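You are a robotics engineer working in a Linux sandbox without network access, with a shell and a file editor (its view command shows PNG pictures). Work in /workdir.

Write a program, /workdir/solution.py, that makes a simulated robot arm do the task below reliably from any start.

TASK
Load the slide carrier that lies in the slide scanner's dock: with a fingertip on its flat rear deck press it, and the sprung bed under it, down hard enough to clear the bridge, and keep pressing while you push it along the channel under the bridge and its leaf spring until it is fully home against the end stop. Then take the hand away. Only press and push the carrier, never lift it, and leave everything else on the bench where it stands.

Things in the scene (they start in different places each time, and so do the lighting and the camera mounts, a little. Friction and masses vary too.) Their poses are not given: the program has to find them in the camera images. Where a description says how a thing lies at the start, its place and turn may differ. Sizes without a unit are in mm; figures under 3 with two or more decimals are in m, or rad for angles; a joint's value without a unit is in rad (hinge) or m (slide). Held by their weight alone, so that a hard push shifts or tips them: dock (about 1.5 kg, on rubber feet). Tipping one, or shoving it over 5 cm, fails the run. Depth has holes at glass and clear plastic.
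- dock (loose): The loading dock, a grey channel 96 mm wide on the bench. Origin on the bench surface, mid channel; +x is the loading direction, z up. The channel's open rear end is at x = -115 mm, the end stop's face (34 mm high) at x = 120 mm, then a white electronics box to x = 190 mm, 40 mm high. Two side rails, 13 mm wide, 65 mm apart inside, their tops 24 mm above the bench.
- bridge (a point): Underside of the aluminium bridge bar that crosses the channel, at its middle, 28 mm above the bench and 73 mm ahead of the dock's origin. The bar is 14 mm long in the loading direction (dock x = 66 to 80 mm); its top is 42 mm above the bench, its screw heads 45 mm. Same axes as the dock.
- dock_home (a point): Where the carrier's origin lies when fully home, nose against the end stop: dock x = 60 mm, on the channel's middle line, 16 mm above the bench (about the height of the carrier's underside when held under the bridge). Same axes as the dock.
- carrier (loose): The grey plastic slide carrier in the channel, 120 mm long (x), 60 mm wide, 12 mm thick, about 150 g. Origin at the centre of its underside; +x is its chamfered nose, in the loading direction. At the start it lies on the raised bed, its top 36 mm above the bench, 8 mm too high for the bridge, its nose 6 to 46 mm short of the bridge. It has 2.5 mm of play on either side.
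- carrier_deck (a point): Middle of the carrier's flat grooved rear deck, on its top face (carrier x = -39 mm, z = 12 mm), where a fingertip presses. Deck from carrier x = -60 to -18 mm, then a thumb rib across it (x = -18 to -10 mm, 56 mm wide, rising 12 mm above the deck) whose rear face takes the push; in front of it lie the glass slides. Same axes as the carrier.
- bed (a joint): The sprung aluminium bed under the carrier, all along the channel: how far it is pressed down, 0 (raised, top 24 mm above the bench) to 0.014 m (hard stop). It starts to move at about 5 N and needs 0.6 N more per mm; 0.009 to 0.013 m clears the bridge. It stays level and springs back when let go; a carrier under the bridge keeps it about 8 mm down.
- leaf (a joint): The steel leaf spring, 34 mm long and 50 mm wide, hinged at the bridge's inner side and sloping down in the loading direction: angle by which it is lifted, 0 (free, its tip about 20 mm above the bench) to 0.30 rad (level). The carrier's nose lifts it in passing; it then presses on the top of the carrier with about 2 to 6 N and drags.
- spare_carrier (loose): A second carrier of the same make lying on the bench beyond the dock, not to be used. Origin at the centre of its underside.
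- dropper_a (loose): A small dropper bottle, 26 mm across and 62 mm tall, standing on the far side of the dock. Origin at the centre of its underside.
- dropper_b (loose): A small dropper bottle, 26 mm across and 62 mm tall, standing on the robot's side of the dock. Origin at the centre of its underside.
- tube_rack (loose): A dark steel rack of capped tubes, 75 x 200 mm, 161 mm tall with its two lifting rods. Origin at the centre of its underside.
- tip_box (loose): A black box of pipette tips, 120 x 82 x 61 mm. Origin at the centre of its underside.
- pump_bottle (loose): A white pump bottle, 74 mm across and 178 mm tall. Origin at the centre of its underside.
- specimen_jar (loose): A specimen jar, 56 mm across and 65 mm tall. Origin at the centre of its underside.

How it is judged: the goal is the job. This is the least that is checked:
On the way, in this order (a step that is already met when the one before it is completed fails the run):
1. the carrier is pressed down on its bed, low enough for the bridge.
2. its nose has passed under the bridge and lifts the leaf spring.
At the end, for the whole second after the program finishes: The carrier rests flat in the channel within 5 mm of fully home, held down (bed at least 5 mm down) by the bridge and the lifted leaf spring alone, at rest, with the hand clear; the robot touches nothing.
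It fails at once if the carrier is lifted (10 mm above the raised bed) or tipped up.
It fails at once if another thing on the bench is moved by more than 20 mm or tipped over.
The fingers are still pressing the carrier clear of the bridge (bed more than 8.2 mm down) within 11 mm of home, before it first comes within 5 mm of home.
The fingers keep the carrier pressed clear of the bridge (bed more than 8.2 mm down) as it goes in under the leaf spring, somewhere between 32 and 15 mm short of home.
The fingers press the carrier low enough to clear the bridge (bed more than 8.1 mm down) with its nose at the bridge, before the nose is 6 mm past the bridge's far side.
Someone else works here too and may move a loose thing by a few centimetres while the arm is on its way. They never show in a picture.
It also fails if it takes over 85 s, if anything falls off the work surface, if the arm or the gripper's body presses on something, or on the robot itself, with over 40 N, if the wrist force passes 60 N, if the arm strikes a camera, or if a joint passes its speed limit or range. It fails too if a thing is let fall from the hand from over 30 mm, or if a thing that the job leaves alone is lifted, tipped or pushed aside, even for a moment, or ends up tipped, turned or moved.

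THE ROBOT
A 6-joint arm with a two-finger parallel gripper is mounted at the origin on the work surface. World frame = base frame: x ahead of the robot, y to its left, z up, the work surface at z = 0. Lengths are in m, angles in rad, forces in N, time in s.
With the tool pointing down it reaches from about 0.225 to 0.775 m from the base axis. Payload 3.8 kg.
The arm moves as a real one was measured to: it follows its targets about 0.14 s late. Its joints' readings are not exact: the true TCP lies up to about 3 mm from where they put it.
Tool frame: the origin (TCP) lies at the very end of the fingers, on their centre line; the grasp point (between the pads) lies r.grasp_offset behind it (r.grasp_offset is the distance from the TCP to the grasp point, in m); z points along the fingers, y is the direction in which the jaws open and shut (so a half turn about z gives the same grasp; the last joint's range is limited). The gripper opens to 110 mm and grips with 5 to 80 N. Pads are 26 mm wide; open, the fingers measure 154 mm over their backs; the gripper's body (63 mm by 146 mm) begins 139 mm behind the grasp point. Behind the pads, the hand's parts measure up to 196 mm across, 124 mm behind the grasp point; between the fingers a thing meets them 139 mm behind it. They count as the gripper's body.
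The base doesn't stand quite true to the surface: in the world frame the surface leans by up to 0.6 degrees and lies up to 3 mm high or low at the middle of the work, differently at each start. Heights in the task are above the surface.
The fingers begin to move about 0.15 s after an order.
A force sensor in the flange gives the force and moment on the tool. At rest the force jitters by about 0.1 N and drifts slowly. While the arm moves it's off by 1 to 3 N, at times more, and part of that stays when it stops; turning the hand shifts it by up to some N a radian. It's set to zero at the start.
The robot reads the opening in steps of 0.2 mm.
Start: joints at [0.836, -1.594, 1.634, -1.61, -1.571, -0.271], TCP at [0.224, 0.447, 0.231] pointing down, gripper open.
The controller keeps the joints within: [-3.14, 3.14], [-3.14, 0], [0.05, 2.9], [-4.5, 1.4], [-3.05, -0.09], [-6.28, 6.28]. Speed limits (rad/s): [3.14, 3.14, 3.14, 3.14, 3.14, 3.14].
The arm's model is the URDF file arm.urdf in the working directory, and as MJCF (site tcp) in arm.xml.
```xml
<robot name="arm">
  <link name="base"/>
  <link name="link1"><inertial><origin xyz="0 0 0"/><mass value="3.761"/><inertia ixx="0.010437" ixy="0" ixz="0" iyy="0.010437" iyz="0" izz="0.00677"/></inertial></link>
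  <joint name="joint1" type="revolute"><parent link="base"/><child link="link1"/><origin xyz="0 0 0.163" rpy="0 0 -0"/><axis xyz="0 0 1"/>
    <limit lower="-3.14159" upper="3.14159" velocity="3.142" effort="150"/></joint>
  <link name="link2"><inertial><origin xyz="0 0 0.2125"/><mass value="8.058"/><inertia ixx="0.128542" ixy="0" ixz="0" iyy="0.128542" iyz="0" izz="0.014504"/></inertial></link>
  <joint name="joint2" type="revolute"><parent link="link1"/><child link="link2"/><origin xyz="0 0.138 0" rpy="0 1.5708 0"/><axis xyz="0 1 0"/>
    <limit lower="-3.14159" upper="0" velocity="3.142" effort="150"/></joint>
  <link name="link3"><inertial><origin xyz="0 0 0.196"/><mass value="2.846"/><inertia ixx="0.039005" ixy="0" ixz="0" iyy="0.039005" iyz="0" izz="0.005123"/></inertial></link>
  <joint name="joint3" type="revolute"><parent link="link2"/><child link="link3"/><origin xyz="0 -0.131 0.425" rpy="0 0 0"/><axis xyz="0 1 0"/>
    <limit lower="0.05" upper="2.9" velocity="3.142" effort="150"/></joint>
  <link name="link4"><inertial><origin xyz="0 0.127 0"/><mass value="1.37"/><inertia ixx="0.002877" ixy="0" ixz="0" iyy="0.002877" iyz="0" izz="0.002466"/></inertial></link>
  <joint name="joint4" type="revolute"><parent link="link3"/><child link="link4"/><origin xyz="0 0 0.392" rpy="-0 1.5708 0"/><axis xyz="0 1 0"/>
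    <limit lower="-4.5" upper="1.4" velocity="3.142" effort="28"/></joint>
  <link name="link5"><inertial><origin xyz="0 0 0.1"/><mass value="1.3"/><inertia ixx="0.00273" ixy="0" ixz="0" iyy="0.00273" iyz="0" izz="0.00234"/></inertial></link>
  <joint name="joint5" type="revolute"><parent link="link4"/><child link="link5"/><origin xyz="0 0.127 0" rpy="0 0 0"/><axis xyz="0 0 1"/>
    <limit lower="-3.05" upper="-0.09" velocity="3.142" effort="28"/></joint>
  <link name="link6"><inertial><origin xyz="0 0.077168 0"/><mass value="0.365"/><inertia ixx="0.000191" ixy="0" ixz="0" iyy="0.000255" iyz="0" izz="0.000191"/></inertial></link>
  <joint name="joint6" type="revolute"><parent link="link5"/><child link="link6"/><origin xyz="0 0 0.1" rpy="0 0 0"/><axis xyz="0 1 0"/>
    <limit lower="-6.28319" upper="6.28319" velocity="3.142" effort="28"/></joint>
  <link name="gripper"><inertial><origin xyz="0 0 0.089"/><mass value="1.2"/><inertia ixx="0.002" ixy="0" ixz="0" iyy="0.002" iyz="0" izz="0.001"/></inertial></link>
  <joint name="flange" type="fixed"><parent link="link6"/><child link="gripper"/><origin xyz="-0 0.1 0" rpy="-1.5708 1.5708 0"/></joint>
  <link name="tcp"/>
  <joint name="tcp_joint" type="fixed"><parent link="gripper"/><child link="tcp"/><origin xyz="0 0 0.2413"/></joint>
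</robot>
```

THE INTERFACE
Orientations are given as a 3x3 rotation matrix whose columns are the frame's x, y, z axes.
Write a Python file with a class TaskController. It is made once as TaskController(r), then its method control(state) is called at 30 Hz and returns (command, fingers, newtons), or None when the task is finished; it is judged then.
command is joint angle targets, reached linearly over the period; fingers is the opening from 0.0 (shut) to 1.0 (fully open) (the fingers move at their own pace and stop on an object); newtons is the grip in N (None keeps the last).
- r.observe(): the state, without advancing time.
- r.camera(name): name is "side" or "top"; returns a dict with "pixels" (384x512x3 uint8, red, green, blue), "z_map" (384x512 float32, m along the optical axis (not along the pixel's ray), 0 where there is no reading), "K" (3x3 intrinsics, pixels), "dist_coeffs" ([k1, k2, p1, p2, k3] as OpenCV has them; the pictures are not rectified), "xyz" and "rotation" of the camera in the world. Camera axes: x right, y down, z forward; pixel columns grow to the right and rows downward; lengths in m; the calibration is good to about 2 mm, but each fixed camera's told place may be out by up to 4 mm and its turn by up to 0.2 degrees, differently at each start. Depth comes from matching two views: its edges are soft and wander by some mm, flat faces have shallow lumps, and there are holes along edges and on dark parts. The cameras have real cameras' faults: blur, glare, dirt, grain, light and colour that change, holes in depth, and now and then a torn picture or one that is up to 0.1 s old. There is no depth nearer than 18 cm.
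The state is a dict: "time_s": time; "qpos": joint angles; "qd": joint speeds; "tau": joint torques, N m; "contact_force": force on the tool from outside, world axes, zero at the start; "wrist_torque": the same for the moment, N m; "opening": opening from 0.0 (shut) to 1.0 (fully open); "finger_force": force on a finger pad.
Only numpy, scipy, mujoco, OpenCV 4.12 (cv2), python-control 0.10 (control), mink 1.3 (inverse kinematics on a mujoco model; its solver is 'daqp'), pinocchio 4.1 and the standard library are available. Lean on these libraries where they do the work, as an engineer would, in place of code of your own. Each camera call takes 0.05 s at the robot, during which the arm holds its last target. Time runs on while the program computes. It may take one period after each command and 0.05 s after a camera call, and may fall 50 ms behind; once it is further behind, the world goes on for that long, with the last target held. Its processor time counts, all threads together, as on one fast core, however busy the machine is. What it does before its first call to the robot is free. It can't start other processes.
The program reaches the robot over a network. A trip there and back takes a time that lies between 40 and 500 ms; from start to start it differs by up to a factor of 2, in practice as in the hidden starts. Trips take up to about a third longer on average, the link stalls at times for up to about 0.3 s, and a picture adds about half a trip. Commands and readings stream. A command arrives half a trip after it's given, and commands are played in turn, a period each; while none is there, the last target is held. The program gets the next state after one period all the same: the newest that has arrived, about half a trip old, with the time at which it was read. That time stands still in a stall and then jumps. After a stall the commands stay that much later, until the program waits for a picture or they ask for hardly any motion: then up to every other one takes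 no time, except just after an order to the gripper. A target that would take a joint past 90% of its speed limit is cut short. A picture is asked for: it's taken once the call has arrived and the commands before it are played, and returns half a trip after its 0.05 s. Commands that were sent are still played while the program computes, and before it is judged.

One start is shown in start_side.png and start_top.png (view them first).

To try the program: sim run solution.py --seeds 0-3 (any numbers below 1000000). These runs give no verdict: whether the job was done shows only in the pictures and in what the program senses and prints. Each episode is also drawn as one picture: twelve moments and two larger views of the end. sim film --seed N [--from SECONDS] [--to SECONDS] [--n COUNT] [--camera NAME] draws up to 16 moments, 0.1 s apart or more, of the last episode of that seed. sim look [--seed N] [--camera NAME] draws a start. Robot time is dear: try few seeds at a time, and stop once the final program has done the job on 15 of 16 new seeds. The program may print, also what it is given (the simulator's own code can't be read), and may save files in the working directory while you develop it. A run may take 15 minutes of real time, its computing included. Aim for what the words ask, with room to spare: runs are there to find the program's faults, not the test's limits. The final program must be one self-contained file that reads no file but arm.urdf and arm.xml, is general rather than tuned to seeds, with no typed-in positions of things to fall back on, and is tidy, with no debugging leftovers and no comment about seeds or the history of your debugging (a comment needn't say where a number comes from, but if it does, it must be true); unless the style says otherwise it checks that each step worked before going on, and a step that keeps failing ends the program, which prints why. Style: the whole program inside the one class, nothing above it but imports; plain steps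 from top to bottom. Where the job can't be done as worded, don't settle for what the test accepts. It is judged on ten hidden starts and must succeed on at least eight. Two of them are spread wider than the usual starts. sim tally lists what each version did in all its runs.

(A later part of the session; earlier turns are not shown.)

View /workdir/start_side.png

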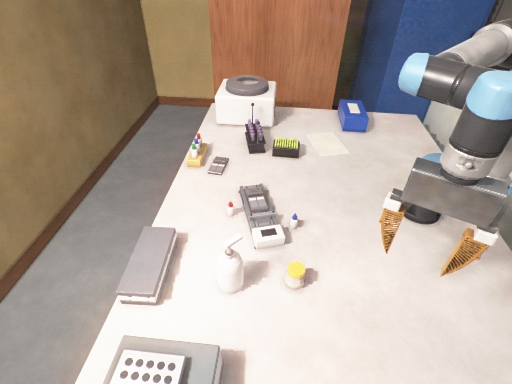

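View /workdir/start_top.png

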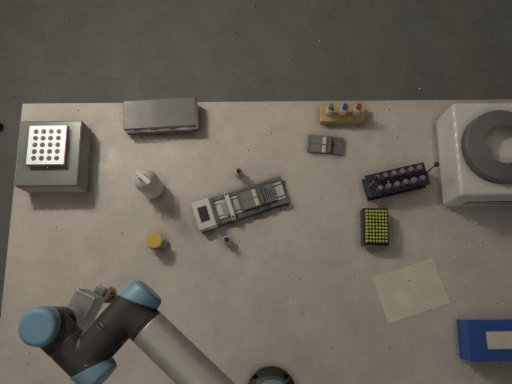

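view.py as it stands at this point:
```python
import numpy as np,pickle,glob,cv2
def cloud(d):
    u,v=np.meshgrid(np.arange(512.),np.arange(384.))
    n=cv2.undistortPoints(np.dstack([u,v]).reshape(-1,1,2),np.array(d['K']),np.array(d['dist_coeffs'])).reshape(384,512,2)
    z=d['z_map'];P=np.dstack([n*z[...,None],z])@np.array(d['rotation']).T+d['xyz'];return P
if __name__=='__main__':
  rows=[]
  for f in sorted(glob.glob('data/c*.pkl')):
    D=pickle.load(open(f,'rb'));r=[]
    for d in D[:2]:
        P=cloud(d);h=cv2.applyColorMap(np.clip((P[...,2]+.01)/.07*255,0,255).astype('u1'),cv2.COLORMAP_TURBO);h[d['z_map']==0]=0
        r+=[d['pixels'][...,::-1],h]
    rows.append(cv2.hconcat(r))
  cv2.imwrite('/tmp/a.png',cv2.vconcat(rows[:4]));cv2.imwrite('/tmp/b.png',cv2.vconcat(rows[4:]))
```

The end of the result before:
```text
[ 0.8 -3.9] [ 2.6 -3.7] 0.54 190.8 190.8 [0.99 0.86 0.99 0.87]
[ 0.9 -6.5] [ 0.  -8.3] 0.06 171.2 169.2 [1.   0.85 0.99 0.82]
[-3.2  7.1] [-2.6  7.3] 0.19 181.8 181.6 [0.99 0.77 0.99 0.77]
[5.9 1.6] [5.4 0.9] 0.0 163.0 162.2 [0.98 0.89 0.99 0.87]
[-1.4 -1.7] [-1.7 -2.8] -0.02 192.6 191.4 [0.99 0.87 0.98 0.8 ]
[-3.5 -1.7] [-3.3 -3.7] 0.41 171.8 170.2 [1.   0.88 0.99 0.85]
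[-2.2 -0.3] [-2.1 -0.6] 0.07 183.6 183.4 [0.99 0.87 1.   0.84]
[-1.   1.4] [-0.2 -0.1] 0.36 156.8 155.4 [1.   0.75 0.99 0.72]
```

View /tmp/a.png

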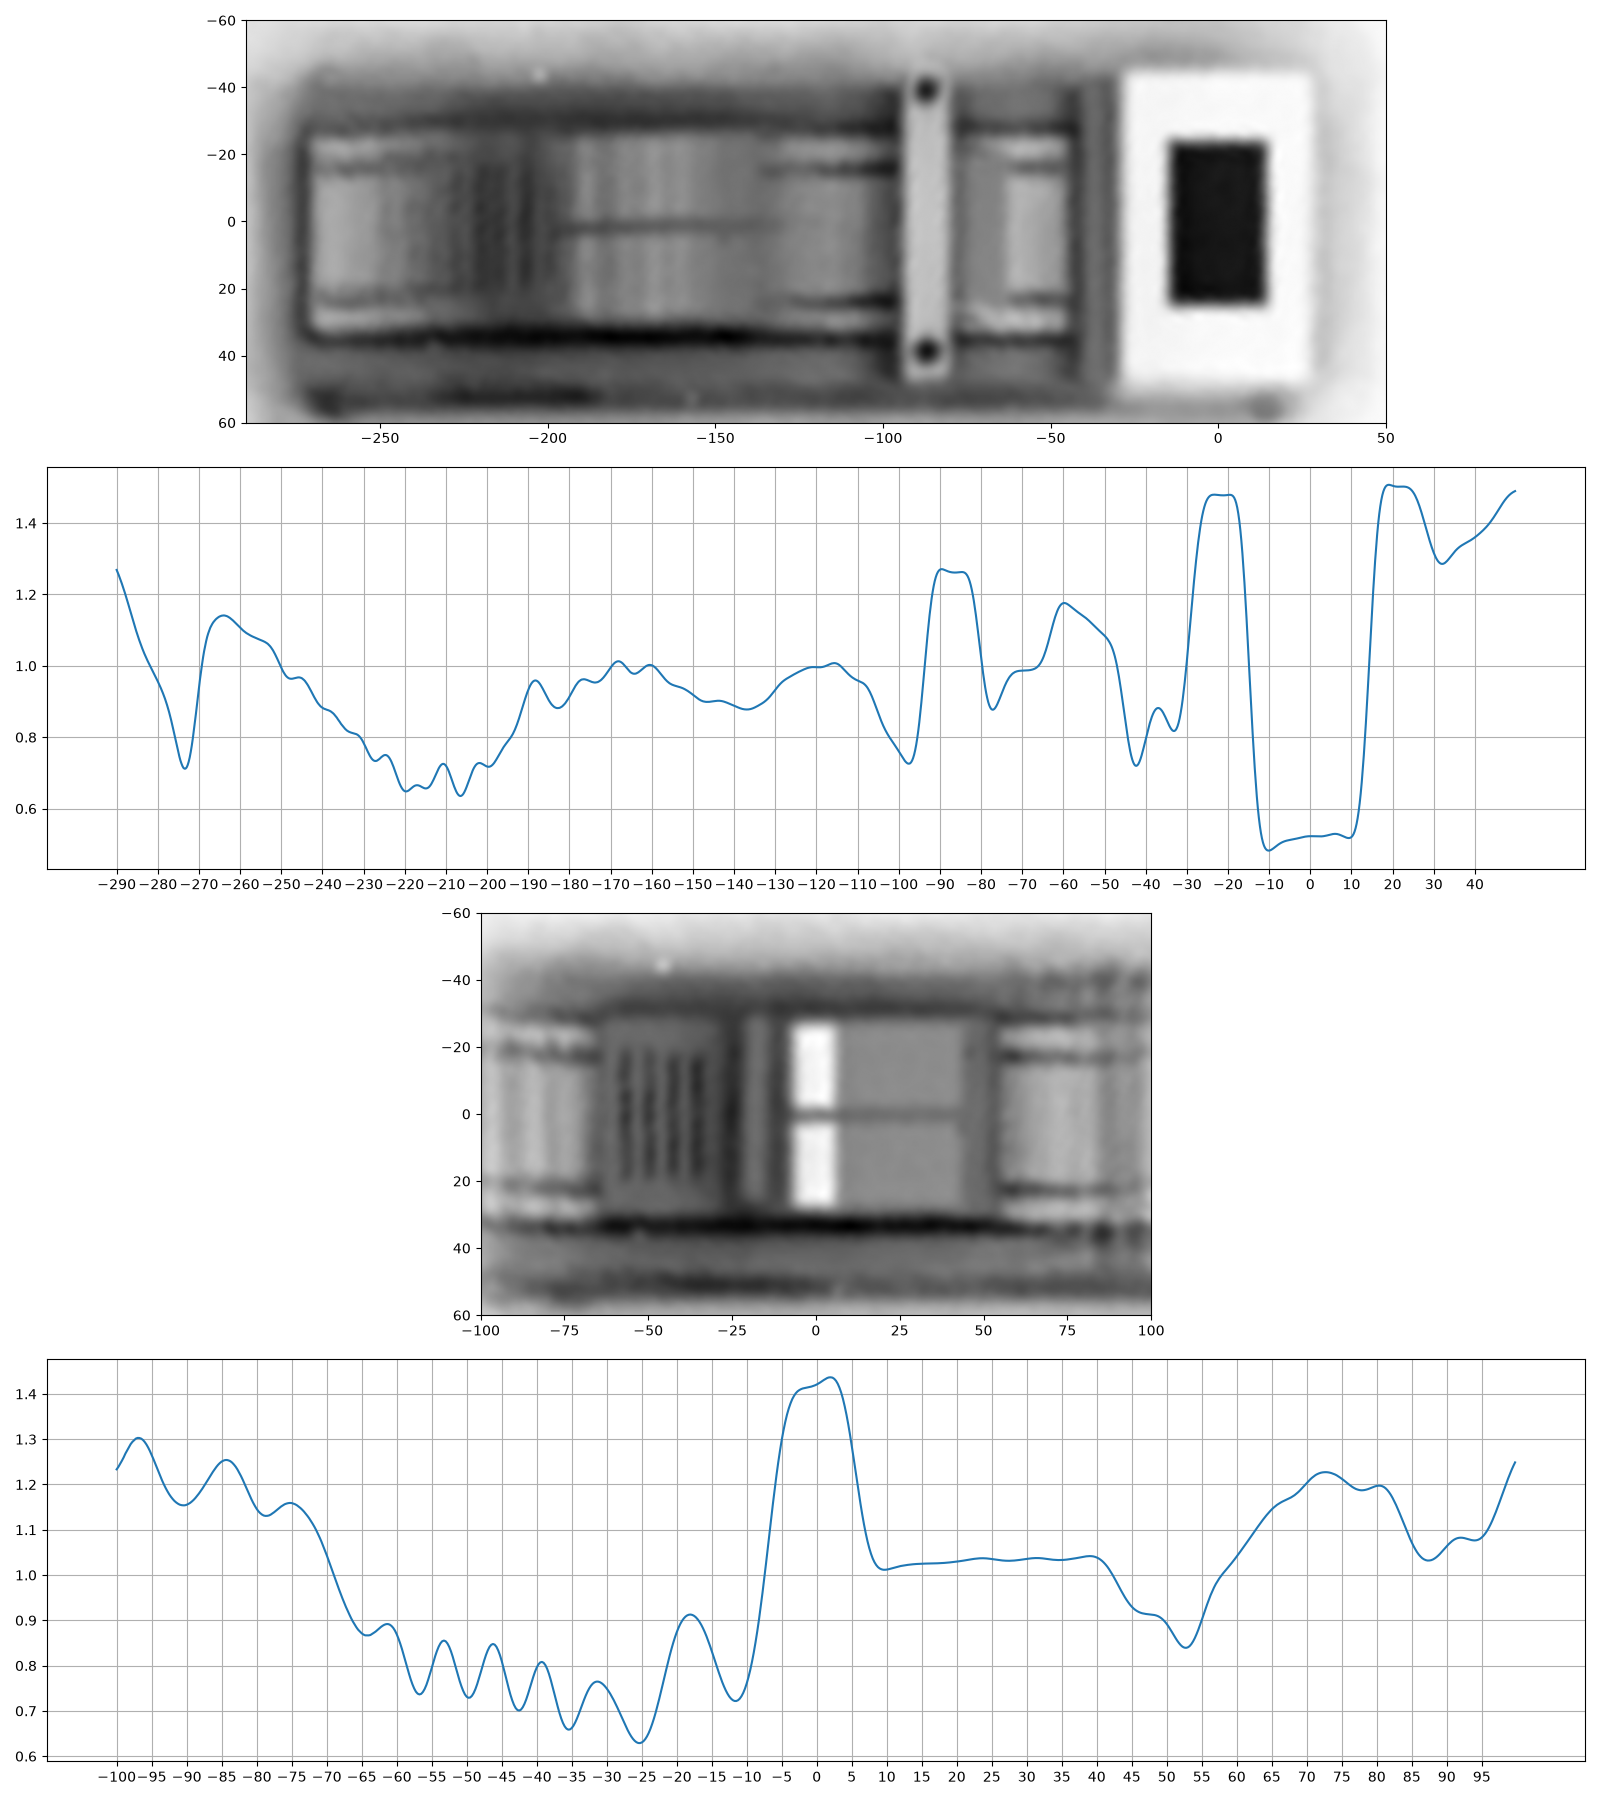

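```bash
cd /workdir; cat > solution.py <<'E'
import cv2
import mink
import mujoco
import numpy as np
from scipy.optimize import least_squares
from scipy.spatial.transform import Rotation, Slerp


class TaskController:
    """Presses the slide carrier down with shut fingers and pushes it home in its dock.

    Depth finds the dock roughly. Two marks in the colour pictures, the display on the
    dock and the slide labels on the carrier, give the place, heading and distance to go.
    The deck's height and the end stop are found by touch. Units are m, rad, N and s.
    """

    class Failed(Exception):
        """A step that did not work."""

    DT = 1 / 30
    CAMERAS = ("top", "side")
    UP = np.array([0.0, 0.0, 1.0])

    # Dock frame.
    DOCK_REAR, DOCK_FRONT, DOCK_HALF_WIDTH = -0.115, 0.190, 0.048
    DISPLAY_X, HOME_X, MID_START_X = 0.160, 0.060, -0.020
    DECK_Z = 0.036
    # Carrier frame.
    LABEL_X, RIB_X, PRESS_X = 0.005, -0.018, -0.042
    PAD_HALF_WIDTH = 0.013

    # A mark's height, least match score, and look in mm: the extent (x from, x to, half
    # width) and patches (x from, x to, |y| from, |y| to, brightness) on a dark ground.
    MARKS = {
        "display": (0.040, 0.85, (-22, 22, 33), [(-30, 30, -1, 40, 1), (-15, 15, -1, 25, 0)]),
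        "labels": (0.036, 0.65, (-18, 24, 32), [(-6.5, 43, 1.5, 27.5, 0.35),
                                                (-6.5, 5.5, 1.5, 27.5, 1)]),
    }

    TRAVEL_Z = 0.25
    HOVER = 0.024
    PRESS_DEPTH = 0.011
    BED_RATE = 600.0

    def __init__(self, r):
        self.r = r
        self.model = mujoco.MjModel.from_xml_path("arm.xml")
        self.measured = mink.Configuration(self.model)
        self.commanded = mink.Configuration(self.model)
        self.tcp_task = mink.FrameTask("tcp", "site", position_cost=1.0, orientation_cost=0.3)
        self.limits = [mink.ConfigurationLimit(self.model)]
        self.steps = self.load_carrier()

    def control(self, state):
        self.state = state
        try:
            next(self.steps)
        except StopIteration:
            return None
        except self.Failed as failure:
            print("Gave up:", failure)
            return None
        return self.commanded.q.copy(), 0.0, 40.0

    # ------------------------------------------------------------------ the job

    def load_carrier(self):
        self.commanded.update(np.array(self.state["qpos"], float))
        self.target, self.turn = self.pose(self.commanded)
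        self.park = self.target.copy(), self.turn.copy()

        yield from self.reach_deck()
        yield from self.press()
        yield from self.push()
        yield from self.move(self.target - 0.002 * self.ahead + 0.004 * self.UP, 0.02)
        yield from self.move(self.target + 0.03 * self.UP, 0.03)
        yield from self.travel(*self.park)
        self.snapshot("top"), self.snapshot("side")

    def reach_deck(self):
        """Hover over the deck, starting afresh if the dock is moved meanwhile."""
        for _ in range(3):
            self.survey()
            yield from self.travel(self.press_point + self.HOVER * self.UP, self.hand_turn())
            if self.still_there():
                return
            print("The dock is no longer where it was seen; looking again.")
            yield from self.travel(*self.park)
        raise self.Failed("the dock does not stay where it was seen")

    def press(self):
        """Feel for the deck, then hold it PRESS_DEPTH down."""
        self.zero = yield from self.mean_force()
        touched = yield from self.creep(-self.UP, self.HOVER + 0.012, 0.005,
                                        lambda: self.force()[2] > 4.0)
        if not touched:
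            raise self.Failed("no deck under the fingers")
        deck_z = self.tcp()[2]
        print("deck", deck_z, "expected", self.press_point[2])
        yield from self.move(np.r_[self.target[:2], deck_z - self.PRESS_DEPTH], 0.008)
        yield from self.settle()
        print("press", (yield from self.mean_force()) - self.zero, self.tcp()[2] - deck_z)

    def push(self):
        start = self.target.copy()
        resistance = lambda: -self.force() @ self.ahead
        yield from self.creep(self.ahead, self.to_go - 0.008, 0.015, lambda: resistance() > 16)
        yield from self.settle()
        stopped = yield from self.creep(self.ahead, 0.028, 0.003, lambda: resistance() > 13)
        print("stopped", stopped, (self.tcp() - start) @ self.ahead, self.to_go)
        yield from self.settle()

    # ------------------------------------------------------------------ seeing

    def survey(self):
        """Find the dock and the carrier, and from them where to press and push."""
        for _ in range(3):
            views = [self.snapshot(name) for name in self.CAMERAS]
            centre, heading = self.find_dock(views)
            self.seen = max((self.find_marks(views, centre, heading + flip)
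                             for flip in (0, np.pi)), key=len)
            if self.seen:
                break
        else:
            raise self.Failed("the dock and its carrier were not found in the pictures")
        display, labels = np.mean(list(self.seen.values()), axis=0)
        span = np.linalg.norm(display - labels)
        self.along = (display - labels) / span
        self.ahead = np.r_[self.along, self.slope @ self.along]
        self.to_go = span - (self.DISPLAY_X - self.HOME_X - self.LABEL_X)
        spot = labels + (self.PRESS_X - self.LABEL_X) * self.along
        self.press_point = np.r_[spot, self.bench(spot) + self.DECK_Z]

    def still_there(self):
        """Whether the marks that the arm does not hide lie where the survey saw them."""
        shifts = []
        for name, places in self.seen.items():
            view = self.snapshot(name)
            for mark, place in zip(self.MARKS, places):
                found = self.match(view, mark, place, self.along, (30, 30))
                if found is not None:
                    shifts.append(np.linalg.norm(found - place))
                    print(name, mark, shifts[-1])
        return bool(shifts) and np.median(shifts) < 0.002

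    def snapshot(self, name):
        view = dict(self.r.camera(name), name=name)
        view["grey"] = view["pixels"].mean(axis=2, dtype=np.float32)
        return view

    def cloud(self, view):
        """World points of the depth picture that lie low over the bench, within reach."""
        rows, cols = np.nonzero(view["z_map"] > 0)
        pixels = np.c_[cols, rows].astype(np.float32)[:, None]
        rays = cv2.undistortPoints(pixels, view["K"], view["dist_coeffs"])[:, 0]
        points = np.c_[rays, np.ones(len(rays))] * view["z_map"][rows, cols, None]
        points = points @ view["rotation"].T + view["xyz"]
        return points[(points[:, 2] > -0.03) & (points[:, 2] < 0.19)
                      & (np.hypot(points[:, 0], points[:, 1]) < 0.9)]

    def find_dock(self, views):
        """Fit the bench plane, then a dock-sized slab to the heights above it."""
        cell, size, reach = 0.005, 360, 38
        edges = (np.arange(size + 1) - size / 2) * cell
        total, count, slopes = 0, 0, []
        for view in views:
            points = self.cloud(view)
            basis = np.c_[points[:, :2], np.ones(len(points))]
            plane = least_squares(lambda p: basis[::20] @ p - points[::20, 2], np.zeros(3),
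                                  loss="cauchy", f_scale=0.004).x
            slopes.append(plane[:2])
            height = np.minimum(points[:, 2] - basis @ plane, 0.08)
            total += np.histogram2d(points[:, 1], points[:, 0], edges, weights=height)[0]
            count += np.histogram2d(points[:, 1], points[:, 0], edges)[0]
        self.slope = np.mean(slopes, axis=0)
        heights = (cv2.GaussianBlur(total, (0, 0), 1)
                   / (cv2.GaussianBlur(count, (0, 0), 1) + 1e-3)).astype(np.float32)

        half_length = (self.DOCK_FRONT - self.DOCK_REAR) / 2
        gx, gy = np.meshgrid(*[np.arange(-reach, reach + 1) * cell] * 2)
        fits = []
        for heading in np.radians(np.arange(0, 180, 5)):
            c, s = np.cos(heading), np.sin(heading)
            outside = np.maximum(abs(c * gx + s * gy) - half_length,
                                 abs(c * gy - s * gx) - self.DOCK_HALF_WIDTH)
            slab = np.float32(0.031 * (outside < 0))
            mask = np.float32(outside < 0.02)
            misfit = cv2.matchTemplate(heights, slab, cv2.TM_SQDIFF, mask=mask) / mask.sum()
            least, _, corner, _ = cv2.minMaxLoc(misfit)
            fits.append((least, heading, corner))
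        _, heading, corner = min(fits)
        self.middle = edges[np.array(corner) + reach] + cell / 2
        return self.middle, heading

    def bench(self, xy):
        """Height of the leaning bench, taken as zero under the dock's middle."""
        return (xy - self.middle) @ self.slope

    def find_marks(self, views, centre, heading):
        """Places of (display, labels) for each camera that shows both."""
        seen = {}
        back = self.DISPLAY_X - self.MID_START_X - self.LABEL_X
        for view in views:
            along = np.array([np.cos(heading), np.sin(heading)])
            display = centre + (self.DISPLAY_X - (self.DOCK_FRONT + self.DOCK_REAR) / 2) * along
            for _ in range(2):
                display = self.match(view, "display", display, along, (30, 30))
                if display is None:
                    break
                labels = self.match(view, "labels", display - back * along, along, (32, 22))
                if labels is None:
                    break
                along = (display - labels) / np.linalg.norm(display - labels)
            else:
                seen[view["name"]] = display, labels
        return seen

    def match(self, view, mark, guess, along, search):
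        """Place of a mark within `search` mm (along, across) of a guess, or None."""
        height, least_score, (rear, front, half), patches = self.MARKS[mark]
        x, y = np.meshgrid(np.arange(rear, front + 1), np.arange(-half, half + 1))
        model = np.zeros(x.shape, np.float32)
        for x0, x1, y0, y1, brightness in patches:
            cover = (np.clip(np.minimum(x - x0, x1 - x) + 0.5, 0, 1)
                     * np.clip(np.minimum(abs(y) - y0, y1 - abs(y)) + 0.5, 0, 1))
            model += cover * (brightness - model)
        model = cv2.GaussianBlur(model, (0, 0), 1.5)

        axes = 0.001 * np.array([along, [-along[1], along[0]]])
        grid = np.dstack(np.meshgrid(np.arange(rear - search[0], front + search[0] + 1),
                                     np.arange(-half - search[1], half + search[1] + 1)))
        picture = self.sample(view, guess + grid @ axes, height)
        scores = cv2.matchTemplate(picture, model, cv2.TM_CCOEFF_NORMED)
        scores = cv2.resize(scores, None, fx=5, fy=5, interpolation=cv2.INTER_CUBIC)
        _, self.score, _, peak = cv2.minMaxLoc(scores)
        if self.score < least_score:
            return None
        return guess + ((np.array(peak) - 2) / 5 - search) @ axes

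    def sample(self, view, xy, height):
        """The picture's brightness on a grid of places at a height above the bench."""
        points = (np.dstack([xy, self.bench(xy) + height]) - view["xyz"]) @ view["rotation"]
        pixels, _ = cv2.projectPoints(points.reshape(-1, 3), np.zeros(3), np.zeros(3),
                                      view["K"], view["dist_coeffs"])
        return cv2.remap(view["grey"], np.float32(pixels).reshape(xy.shape), None,
                         cv2.INTER_CUBIC)

    # ------------------------------------------------------------------ moving and feeling

    @staticmethod
    def pose(configuration):
        tcp = configuration.get_transform_frame_to_world("tcp", "site")
        return tcp.translation().copy(), tcp.rotation().as_matrix()

    def tcp(self):
        self.measured.update(np.array(self.state["qpos"], float))
        return self.pose(self.measured)[0]

    def force(self):
        return self.state["contact_force"] - self.zero

    def mean_force(self):
        readings = []
        for _ in range(10):
            yield
            readings.append(self.state["contact_force"])
        return np.mean(readings, axis=0)

    def hand_turn(self):
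        """Pointing down with the jaws across the channel, the nearer way round."""
        x = np.r_[self.along, 0.0]
        if x @ self.turn[:, 0] < 0:
            x = -x
        return np.column_stack([x, np.cross(-self.UP, x), -self.UP])

    def aim(self, position, turn):
        self.target, self.turn = position, turn
        self.tcp_task.set_target(
            mink.SE3.from_rotation_and_translation(mink.SO3.from_matrix(turn), position))
        for _ in range(2):
            velocity = mink.solve_ik(self.commanded, [self.tcp_task], self.DT, "daqp",
                                     damping=1e-6, limits=self.limits)
            self.commanded.integrate_inplace(velocity, self.DT)
        if np.linalg.norm(self.pose(self.commanded)[0] - position) > 0.002:
            raise self.Failed(f"{np.round(position, 3)} is out of reach")

    def move(self, goal, speed, turn=None):
        """A smooth straight move at the given mean speed."""
        start = self.target
        turns = Rotation.from_matrix([self.turn, self.turn if turn is None else turn])
        seconds = max(np.linalg.norm(goal - start) / speed,
                      (turns[0].inv() * turns[1]).magnitude() / 0.8, 0.3)
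        slerp = Slerp([0, 1], turns)
        for phase in np.linspace(0, np.pi, int(seconds / self.DT) + 1)[1:]:
            share = (1 - np.cos(phase)) / 2
            self.aim(start + share * (goal - start), slerp(share).as_matrix())
            yield

    def travel(self, goal, turn):
        """Up, across above everything on the bench, and down."""
        yield from self.move(np.r_[self.target[:2], self.TRAVEL_Z], 0.15)
        yield from self.move(np.r_[goal[:2], self.TRAVEL_Z], 0.25, turn)
        yield from self.move(goal, 0.12)
        yield from self.settle()

    def creep(self, direction, distance, speed, felt):
        """Go straight until `felt()` holds; returns whether it did."""
        start, gone, pace = self.target, 0.0, 0.0
        while gone < distance:
            if felt():
                return True
            pace = min(pace + speed / 10, speed)
            gone = min(gone + pace * self.DT, distance)
            self.aim(start + gone * direction, self.turn)
            yield
        return False

    def settle(self):
        """Wait for the arm to catch up with its target and come to rest."""
        calm = 0
        for _ in range(90):
            yield
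            there = np.linalg.norm(self.tcp() - self.target) < 0.001
            calm = calm + 1 if there and np.abs(self.state["qd"]).max() < 0.01 else 0
            if calm == 5:
                return
        print("not settled", self.tcp() - self.target, self.state["qd"])
E
cat > mkdev.sh <<'E'
#!/bin/bash
cat solution.py - > dev.py <<'P'

import pickle, time
_Base = TaskController
class TaskController(_Base):
    def __init__(s, r):
        super().__init__(r); s.log=[]; s.pics=[]
    def snapshot(s, name):
        v=super().snapshot(name); s.pics.append((s.state['time_s'],{k:x for k,x in v.items() if k!='grey'})); return v
    def control(s, st):
        out=super().control(st)
        s.log.append(np.r_[st['time_s'],s.tcp(),s.target,st['contact_force'],st['wrist_torque'],st['opening']])
        if out is None:
            n='data/r%d.pkl'%(time.time()*1000); print(n)
            pickle.dump(dict(log=np.array(s.log),pics=s.pics,**{k:getattr(s,k,None) for k in('ahead','to_go','press_point','seen','slope','middle','zero')}),open(n,'wb'))
        return out
P
E
chmod +x mkdev.sh; ./mkdev.sh
cat > off.py <<'E'
import pickle,glob,time,numpy as np
from solution import TaskController as T
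for f in sorted(glob.glob('data/c*.pkl')):
    D=pickle.load(open(f,'rb'))
    for k in range(3):
        class R:
            def camera(s,n): return D[2*k+(n=='side')]
        c=T(R());t=time.process_time();c.survey();print(f[-9:],(c.press_point*1e3).round(1),round(c.to_go*1e3,1),[np.degrees(np.arctan2(*(a-b)[::-1])).round(2) for a,b in c.seen.values()],c.slope.round(4),round(time.process_time()-t,2))
E
OMP_NUM_THREADS=1 python3 off.py
```

```text
96365.pkl [573.2 -93.4  36.2] 97.4 [np.float64(96.5), np.float64(96.25)] [ 0.0104 -0.0004] 0.29
96365.pkl [573.  -93.4  36.2] 97.4 [np.float64(96.38), np.float64(96.25)] [ 0.0102 -0.0004] 0.28
96365.pkl [573.1 -93.4  36.2] 97.4 [np.float64(96.5), np.float64(96.25)] [ 0.0102 -0.0006] 0.28
96821.pkl [ 562.7 -132.1   35.1] 76.1 [np.float64(61.07), np.float64(61.01)] [0.0062 0.0072] 0.28
96821.pkl [ 562.5 -132.    35.1] 75.9 [np.float64(60.94), np.float64(61.01)] [0.0059 0.0075] 0.29
96821.pkl [ 562.6 -132.2   35.1] 76.0 [np.float64(61.07), np.float64(61.01)] [0.0058 0.0072] 0.29
97749.pkl [676.2  39.2  35.3] 87.0 [np.float64(122.46), np.float64(122.2)] [-0.0102  0.0003] 0.3
97749.pkl [676.2  39.3  35.4] 87.1 [np.float64(122.52), np.float64(122.2)] [-0.0097  0.0005] 0.3
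97749.pkl [676.2  39.3  35.4] 87.0 [np.float64(122.52), np.float64(122.2)] [-0.0101  0.0004] 0.3
97939.pkl [493.9 -69.1  35.5] 68.4 [np.float64(55.0), np.float64(55.28)] [-0.0012  0.0068] 0.3
97939.pkl [493.9 -69.   35.6] 68.4 [np.float64(55.14), np.float64(55.14)] [-0.0015  0.0068] 0.3
97939.pkl [493.8 -69.   35.6] 68.4 [np.float64(55.0), np.float64(55.14)] [-0.0011  0.0066] 0.29
02953.pkl [626.8 -95.1  34.9] 98.0 [np.float64(74.7), np.float64(74.82)] [0.0007 0.0092] 0.3
02953.pkl [627.2 -95.4  35. ] 97.9 [np.float64(74.82), np.float64(75.0)] [0.0003 0.0088] 0.3
02953.pkl [627.2 -95.4  34.9] 97.9 [np.float64(74.82), np.float64(75.0)] [0.0007 0.0088] 0.29
03005.pkl [ 620.4 -133.3   36.5] 76.7 [np.float64(60.0), np.float64(60.0)] [-0.0064 -0.002 ] 0.29
03005.pkl [ 620.4 -133.3   36.5] 76.7 [np.float64(60.0), np.float64(60.0)] [-0.0064 -0.0019] 0.29
03005.pkl [ 620.5 -133.5   36.5] 77.0 [np.float64(60.0), np.float64(60.07)] [-0.0067 -0.0015] 0.29
03958.pkl [543.4  75.4  35. ] 89.4 [np.float64(70.87), np.float64(70.62)] [0.0065 0.0068] 0.28
03958.pkl [543.6  75.6  34.9] 89.1 [np.float64(70.81), np.float64(70.81)] [0.0067 0.007 ] 0.29
03958.pkl [543.5  75.4  34.9] 89.3 [np.float64(70.87), np.float64(70.68)] [0.0069 0.0073] 0.29
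04207.pkl [445.3   3.9  36.1] 62.1 [np.float64(81.02), np.float64(80.73)] [-0.0054 -0.0008] 0.29
04207.pkl [445.3   3.9  36.1] 61.9 [np.float64(81.02), np.float64(80.8)] [-0.0049 -0.0007] 0.29
04207.pkl [445.2   3.9  36.1] 62.0 [np.float64(81.03), np.float64(80.73)] [-0.0052 -0.0005] 0.29
```

```bash
cd /workdir; cat > plot.py <<'E'
import pickle,glob,sys,numpy as np
import matplotlib; matplotlib.use('Agg'); import matplotlib.pyplot as plt
fs=sorted(glob.glob('data/r*.pkl'))[-int(sys.argv[1]):]
f,ax=plt.subplots(len(fs),3,figsize=(20,4*len(fs)),squeeze=False)
for a,n in zip(ax,fs):
    D=pickle.load(open(n,'rb'));L=D['log'];u=D['ahead'];v=np.array([-u[1],u[0],0]);p=D['press_point'];z=D['zero'] if D['zero'] is not None else 0
    k=L[:,3]<.062;L=L[k];F=L[:,7:10]-z;s=(L[:,1:4]-p)@u*1e3;h=(L[:,3]-p[2])*1e3
    for b,x in((a[0],L[:,0]),(a[2],s)):
        b.plot(x,-F@u,label='resist');b.plot(x,F@v,label='lat');b.plot(x,F[:,2],label='up');b.grid()
    a[0].plot(L[:,0],(L[:,4:7]-L[:,1:4])@u*1e3,'k:',label='lag');a[0].plot(L[:,0],(L[:,6]-L[:,3])*1e3,'m:')
    a[2].axvline(D['to_go']*1e3,c='k');a[0].legend();a[0].set_title(n[-9:]);k=s<1;a[1].plot(h[k],F[k,2],'.-');a[1].grid()
plt.tight_layout();plt.savefig('/tmp/a.png',dpi=90)
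E
sim run dev.py --seeds 0-1; python3 plot.py 2; ls pics
```

View /tmp/a.png

```text
seed 0: ran (44.51 s, 0.27 s of it while the program computed)
  peaks (forces smoothed over 0.04 s; joint_speed as a share of its limit): {'wrist_N': 13.94, 'joint_speed': 0.31}
  printed:
    top display 0.00028284271247462563
    top labels 0.02380756182392476
    side display 0.00019999999999999502
    side labels 0.00028284271247461636
    deck 0.03628696506380211 expected 0.03553780448486426
    press [-2.20110779  1.04929918  9.59360671] -0.010471296351834525
    stopped False 0.08463849150527121 0.06839981902823639
    not settled [-0.00025986 -0.00132194  0.00026281] [ 9.04995915e-04 -9.14238584e-04 -1.24795562e-03  2.09656142e-04
      2.86964893e-04  5.66698875e-05]
    data/r1799224227475.pkl
seed 1: ran (48.76 s, 0.25 s of it while the program computed)
  peaks (forces smoothed over 0.04 s; joint_speed as a share of its limit): {'wrist_N': 10.47, 'joint_speed': 0.47}
  printed:
    top display 0.0005656854249492651
    side display 0.00028284271247463257
    side labels 0.00019999999999999784
    deck 0.03343701016710335 expected 0.03532863791899282
    not settled [4.46234256e-04 5.01353502e-06 9.57523037e-04] [ 1.00237411e-03 -3.32437954e-04 -4.11069632e-04 -3.93849189e-04
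      3.60854461e-04  7.80158316e-05]
    press [-4.23094757 -0.26751833 10.24113418] -0.010042476962510677
    not settled [ 0.00081938 -0.00077909  0.00069264] [ 6.40840602e-04  2.67160713e-04 -4.30246922e-04  3.63027515e-04
     -3.79917948e-04 -5.30373970e-05]
    stopped False 0.10375274171477203 0.08699978950830539
    not settled [ 0.00106931 -0.00114813  0.00078318] [ 4.13105579e-04 -1.71933576e-04 -5.73495722e-05  5.03838427e-04
     -1.09103483e-05  4.57942022e-04]
    data/r1799224229812.pkl
seed 0 drawn, picture: /workdir/pics/film_10_0.png
seed 1 drawn, picture: /workdir/pics/film_10_1.png
2 run
film_10_0.png
film_10_1.png
```

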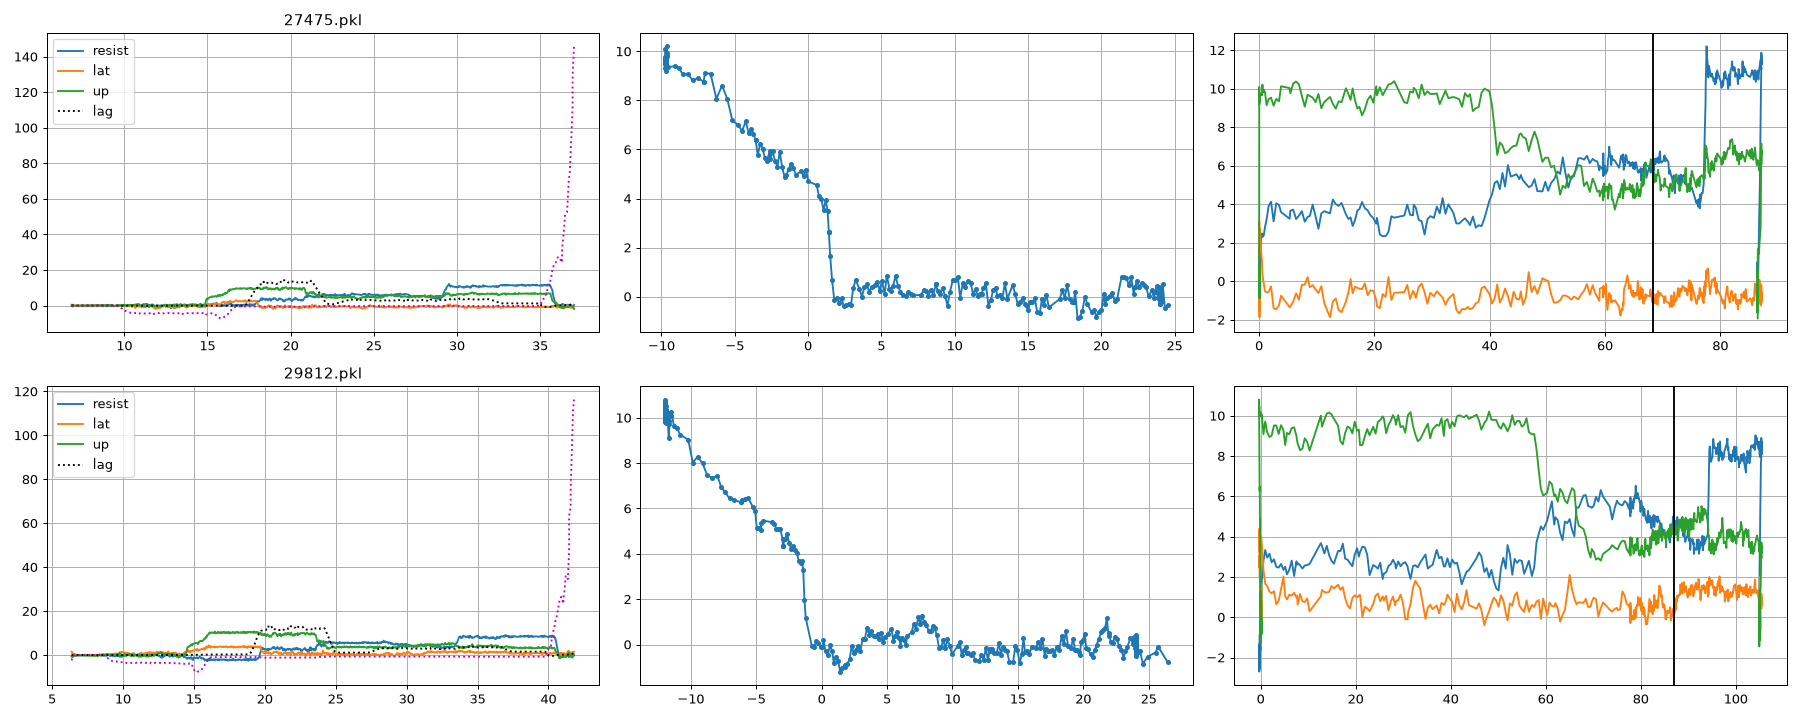

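View /workdir/pics/film_10_0.png

```bash
cd /workdir; cat > pv.py <<'E'
import pickle,glob,sys,numpy as np,cv2
from solution import TaskController as T
rows=[]
for n in sorted(glob.glob('data/r*.pkl'))[-int(sys.argv[1]):]:
    D=pickle.load(open(n,'rb'));c=T(None);c.slope=D['slope'];c.middle=D['middle'];u=D['ahead'][:2];S=np.mean([v[0] for v in D['seen'].values()],0)
    g=np.dstack(np.meshgrid(np.arange(-.3,.06,.0005),np.arange(.06,-.06,-.0005)))@np.array([u,[-u[1],u[0]]])+S;r=[]
    for t,v in D['pics']:
        v['grey']=v['pixels'].astype('f4');I=c.sample(v,g,.03)[...,::-1];lo,hi=np.percentile(I,[.2,99.8]);r.append(np.clip((I-lo)/(hi-lo)*255,0,255).astype('u1'))
    rows+=[cv2.hconcat(r[i:i+2]) for i in range(0,len(r)-1,2)]
cv2.imwrite('/tmp/b.png',cv2.vconcat(rows))
E
python3 pv.py 2
```

View /tmp/b.png

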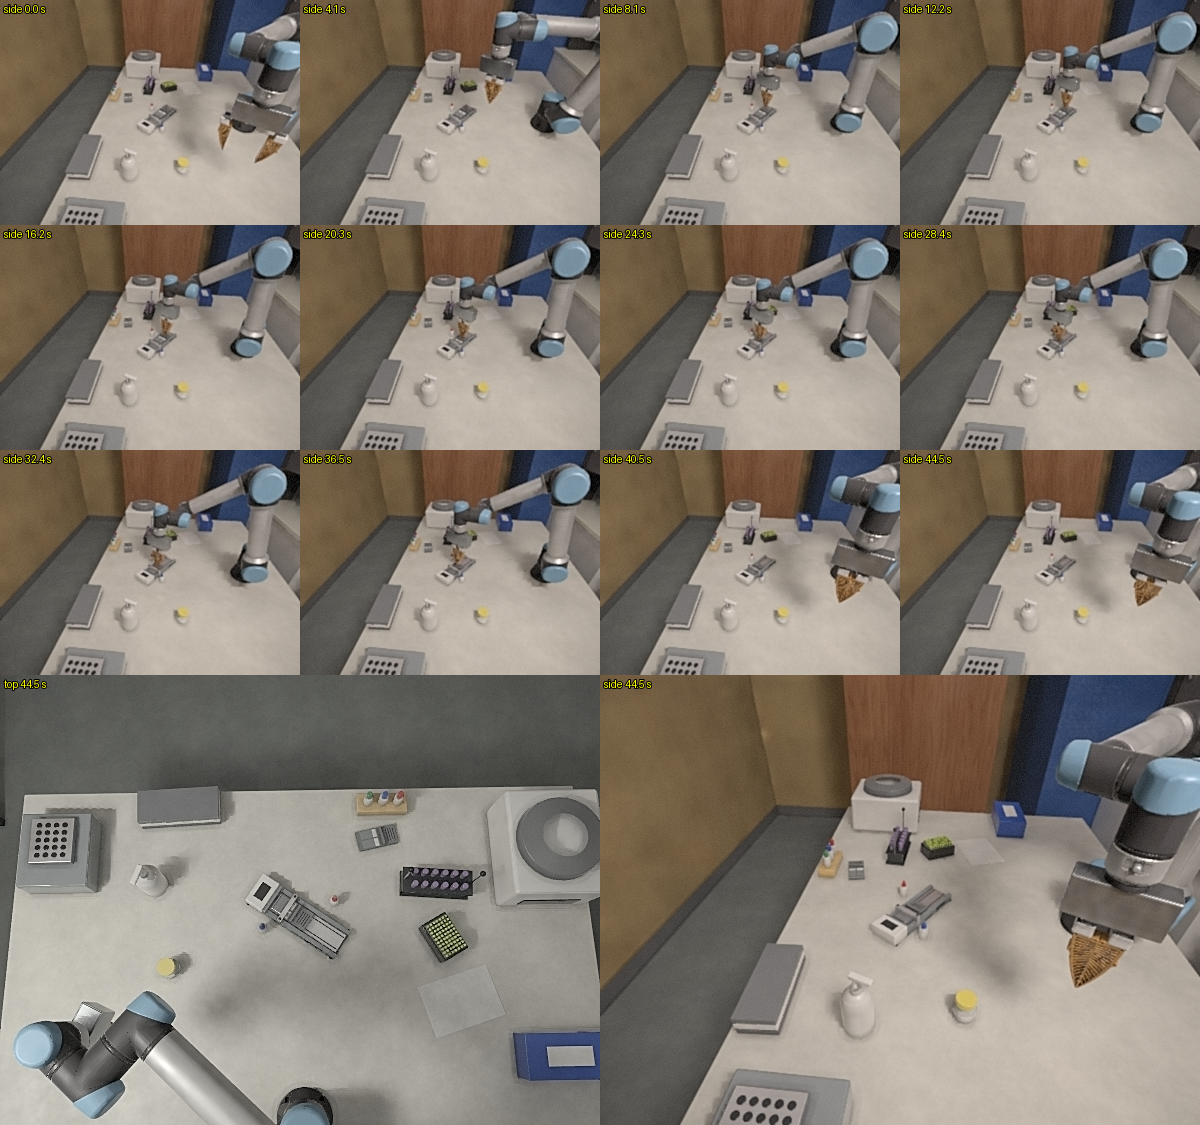

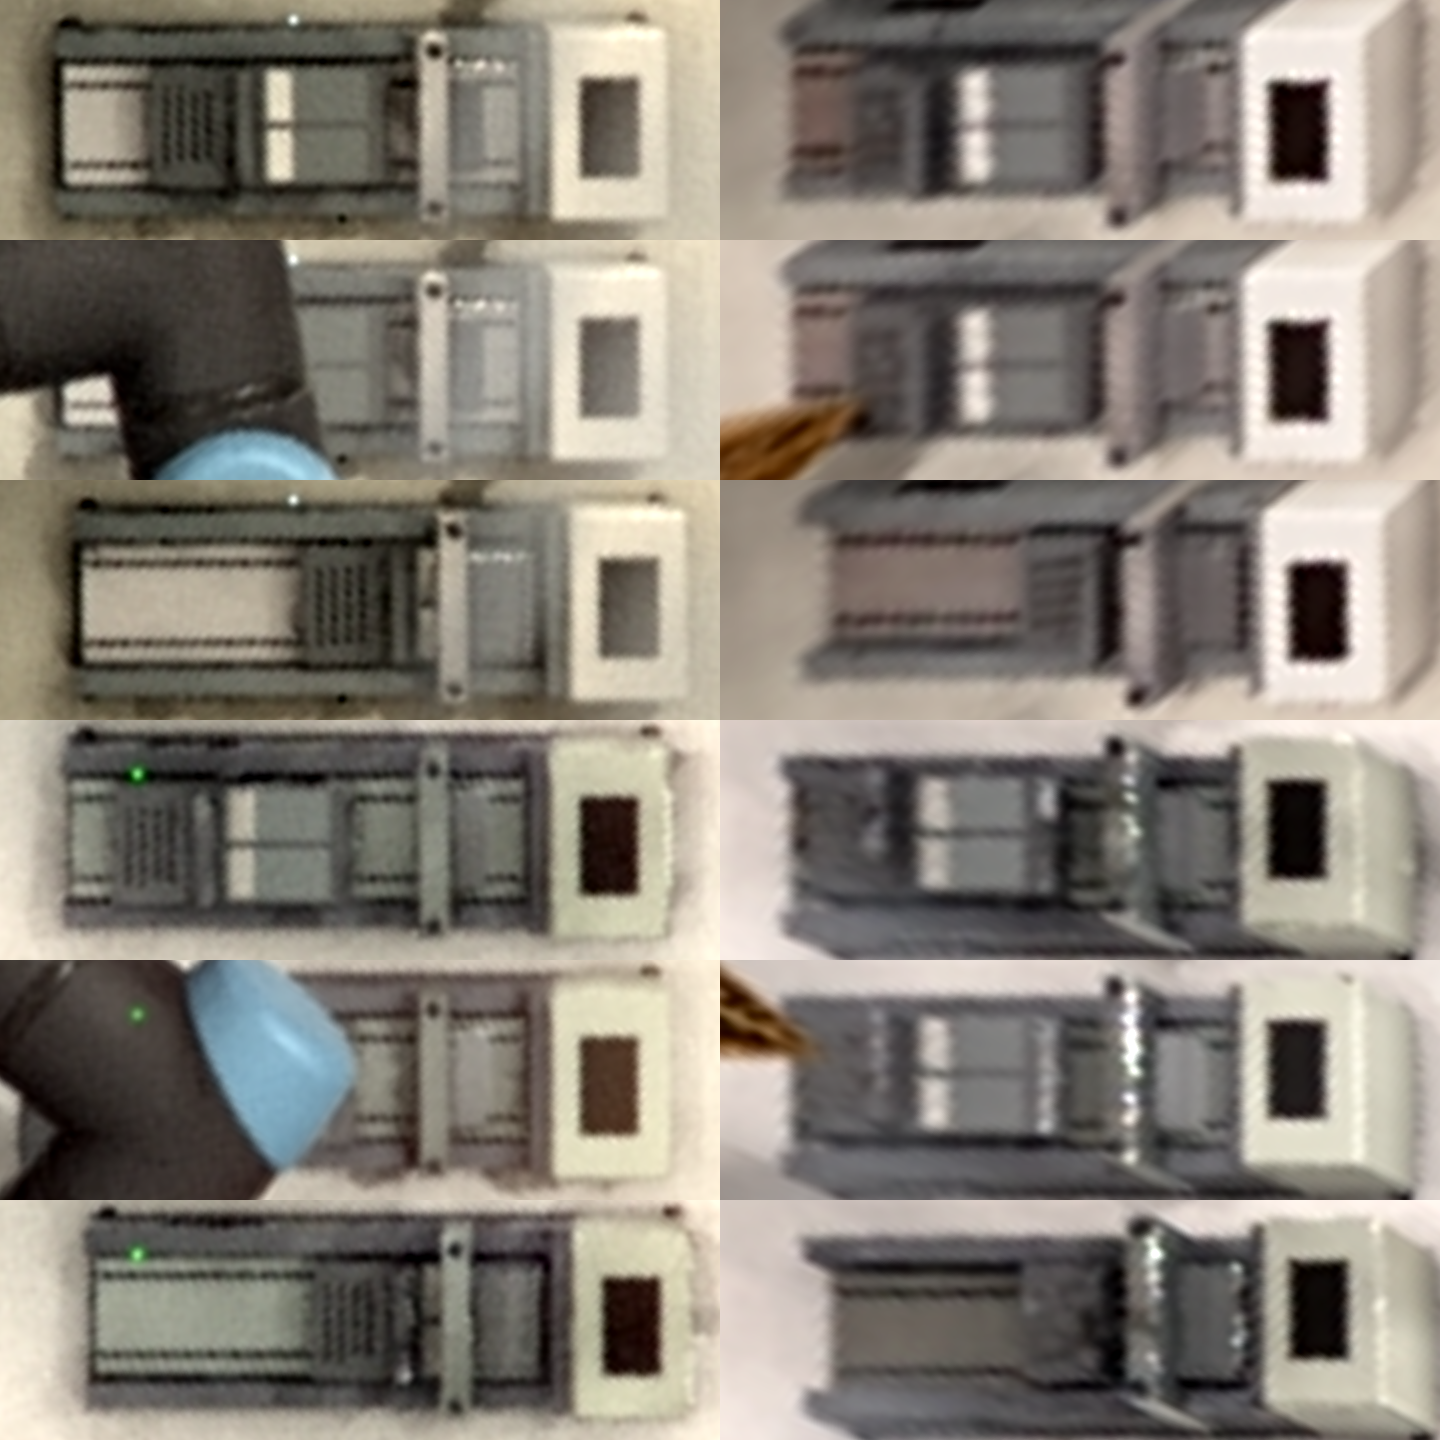

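```bash
cd /workdir; python3 - <<'E'
import pickle,glob,numpy as np
import matplotlib; matplotlib.use('Agg'); import matplotlib.pyplot as plt
f,ax=plt.subplots(2,2,figsize=(16,8))
for a,n in zip(ax,sorted(glob.glob('data/r*.pkl'))):
    D=pickle.load(open(n,'rb'));L=D['log'];u=D['ahead'];p=D['press_point'];L=L[L[:,3]<.028];F=L[:,7:10]-D['zero']
    s=(L[:,1:4]-p)@u;st=(L[:,4:7]-p)@u
    a[0].plot(L[:,0],(L[:,3]-p[2]-s*u[2])*1e3);a[0].plot(L[:,0],(L[:,6]-p[2]-st*u[2])*1e3);a[0].set_ylim(-14,-8);a[0].grid()
    k=s>D['to_go'];a[1].plot(s[k]*1e3,-F[k]@u,'.-');a[1].grid()
plt.savefig('/tmp/a.png',dpi=80)
E
```

View /tmp/a.png

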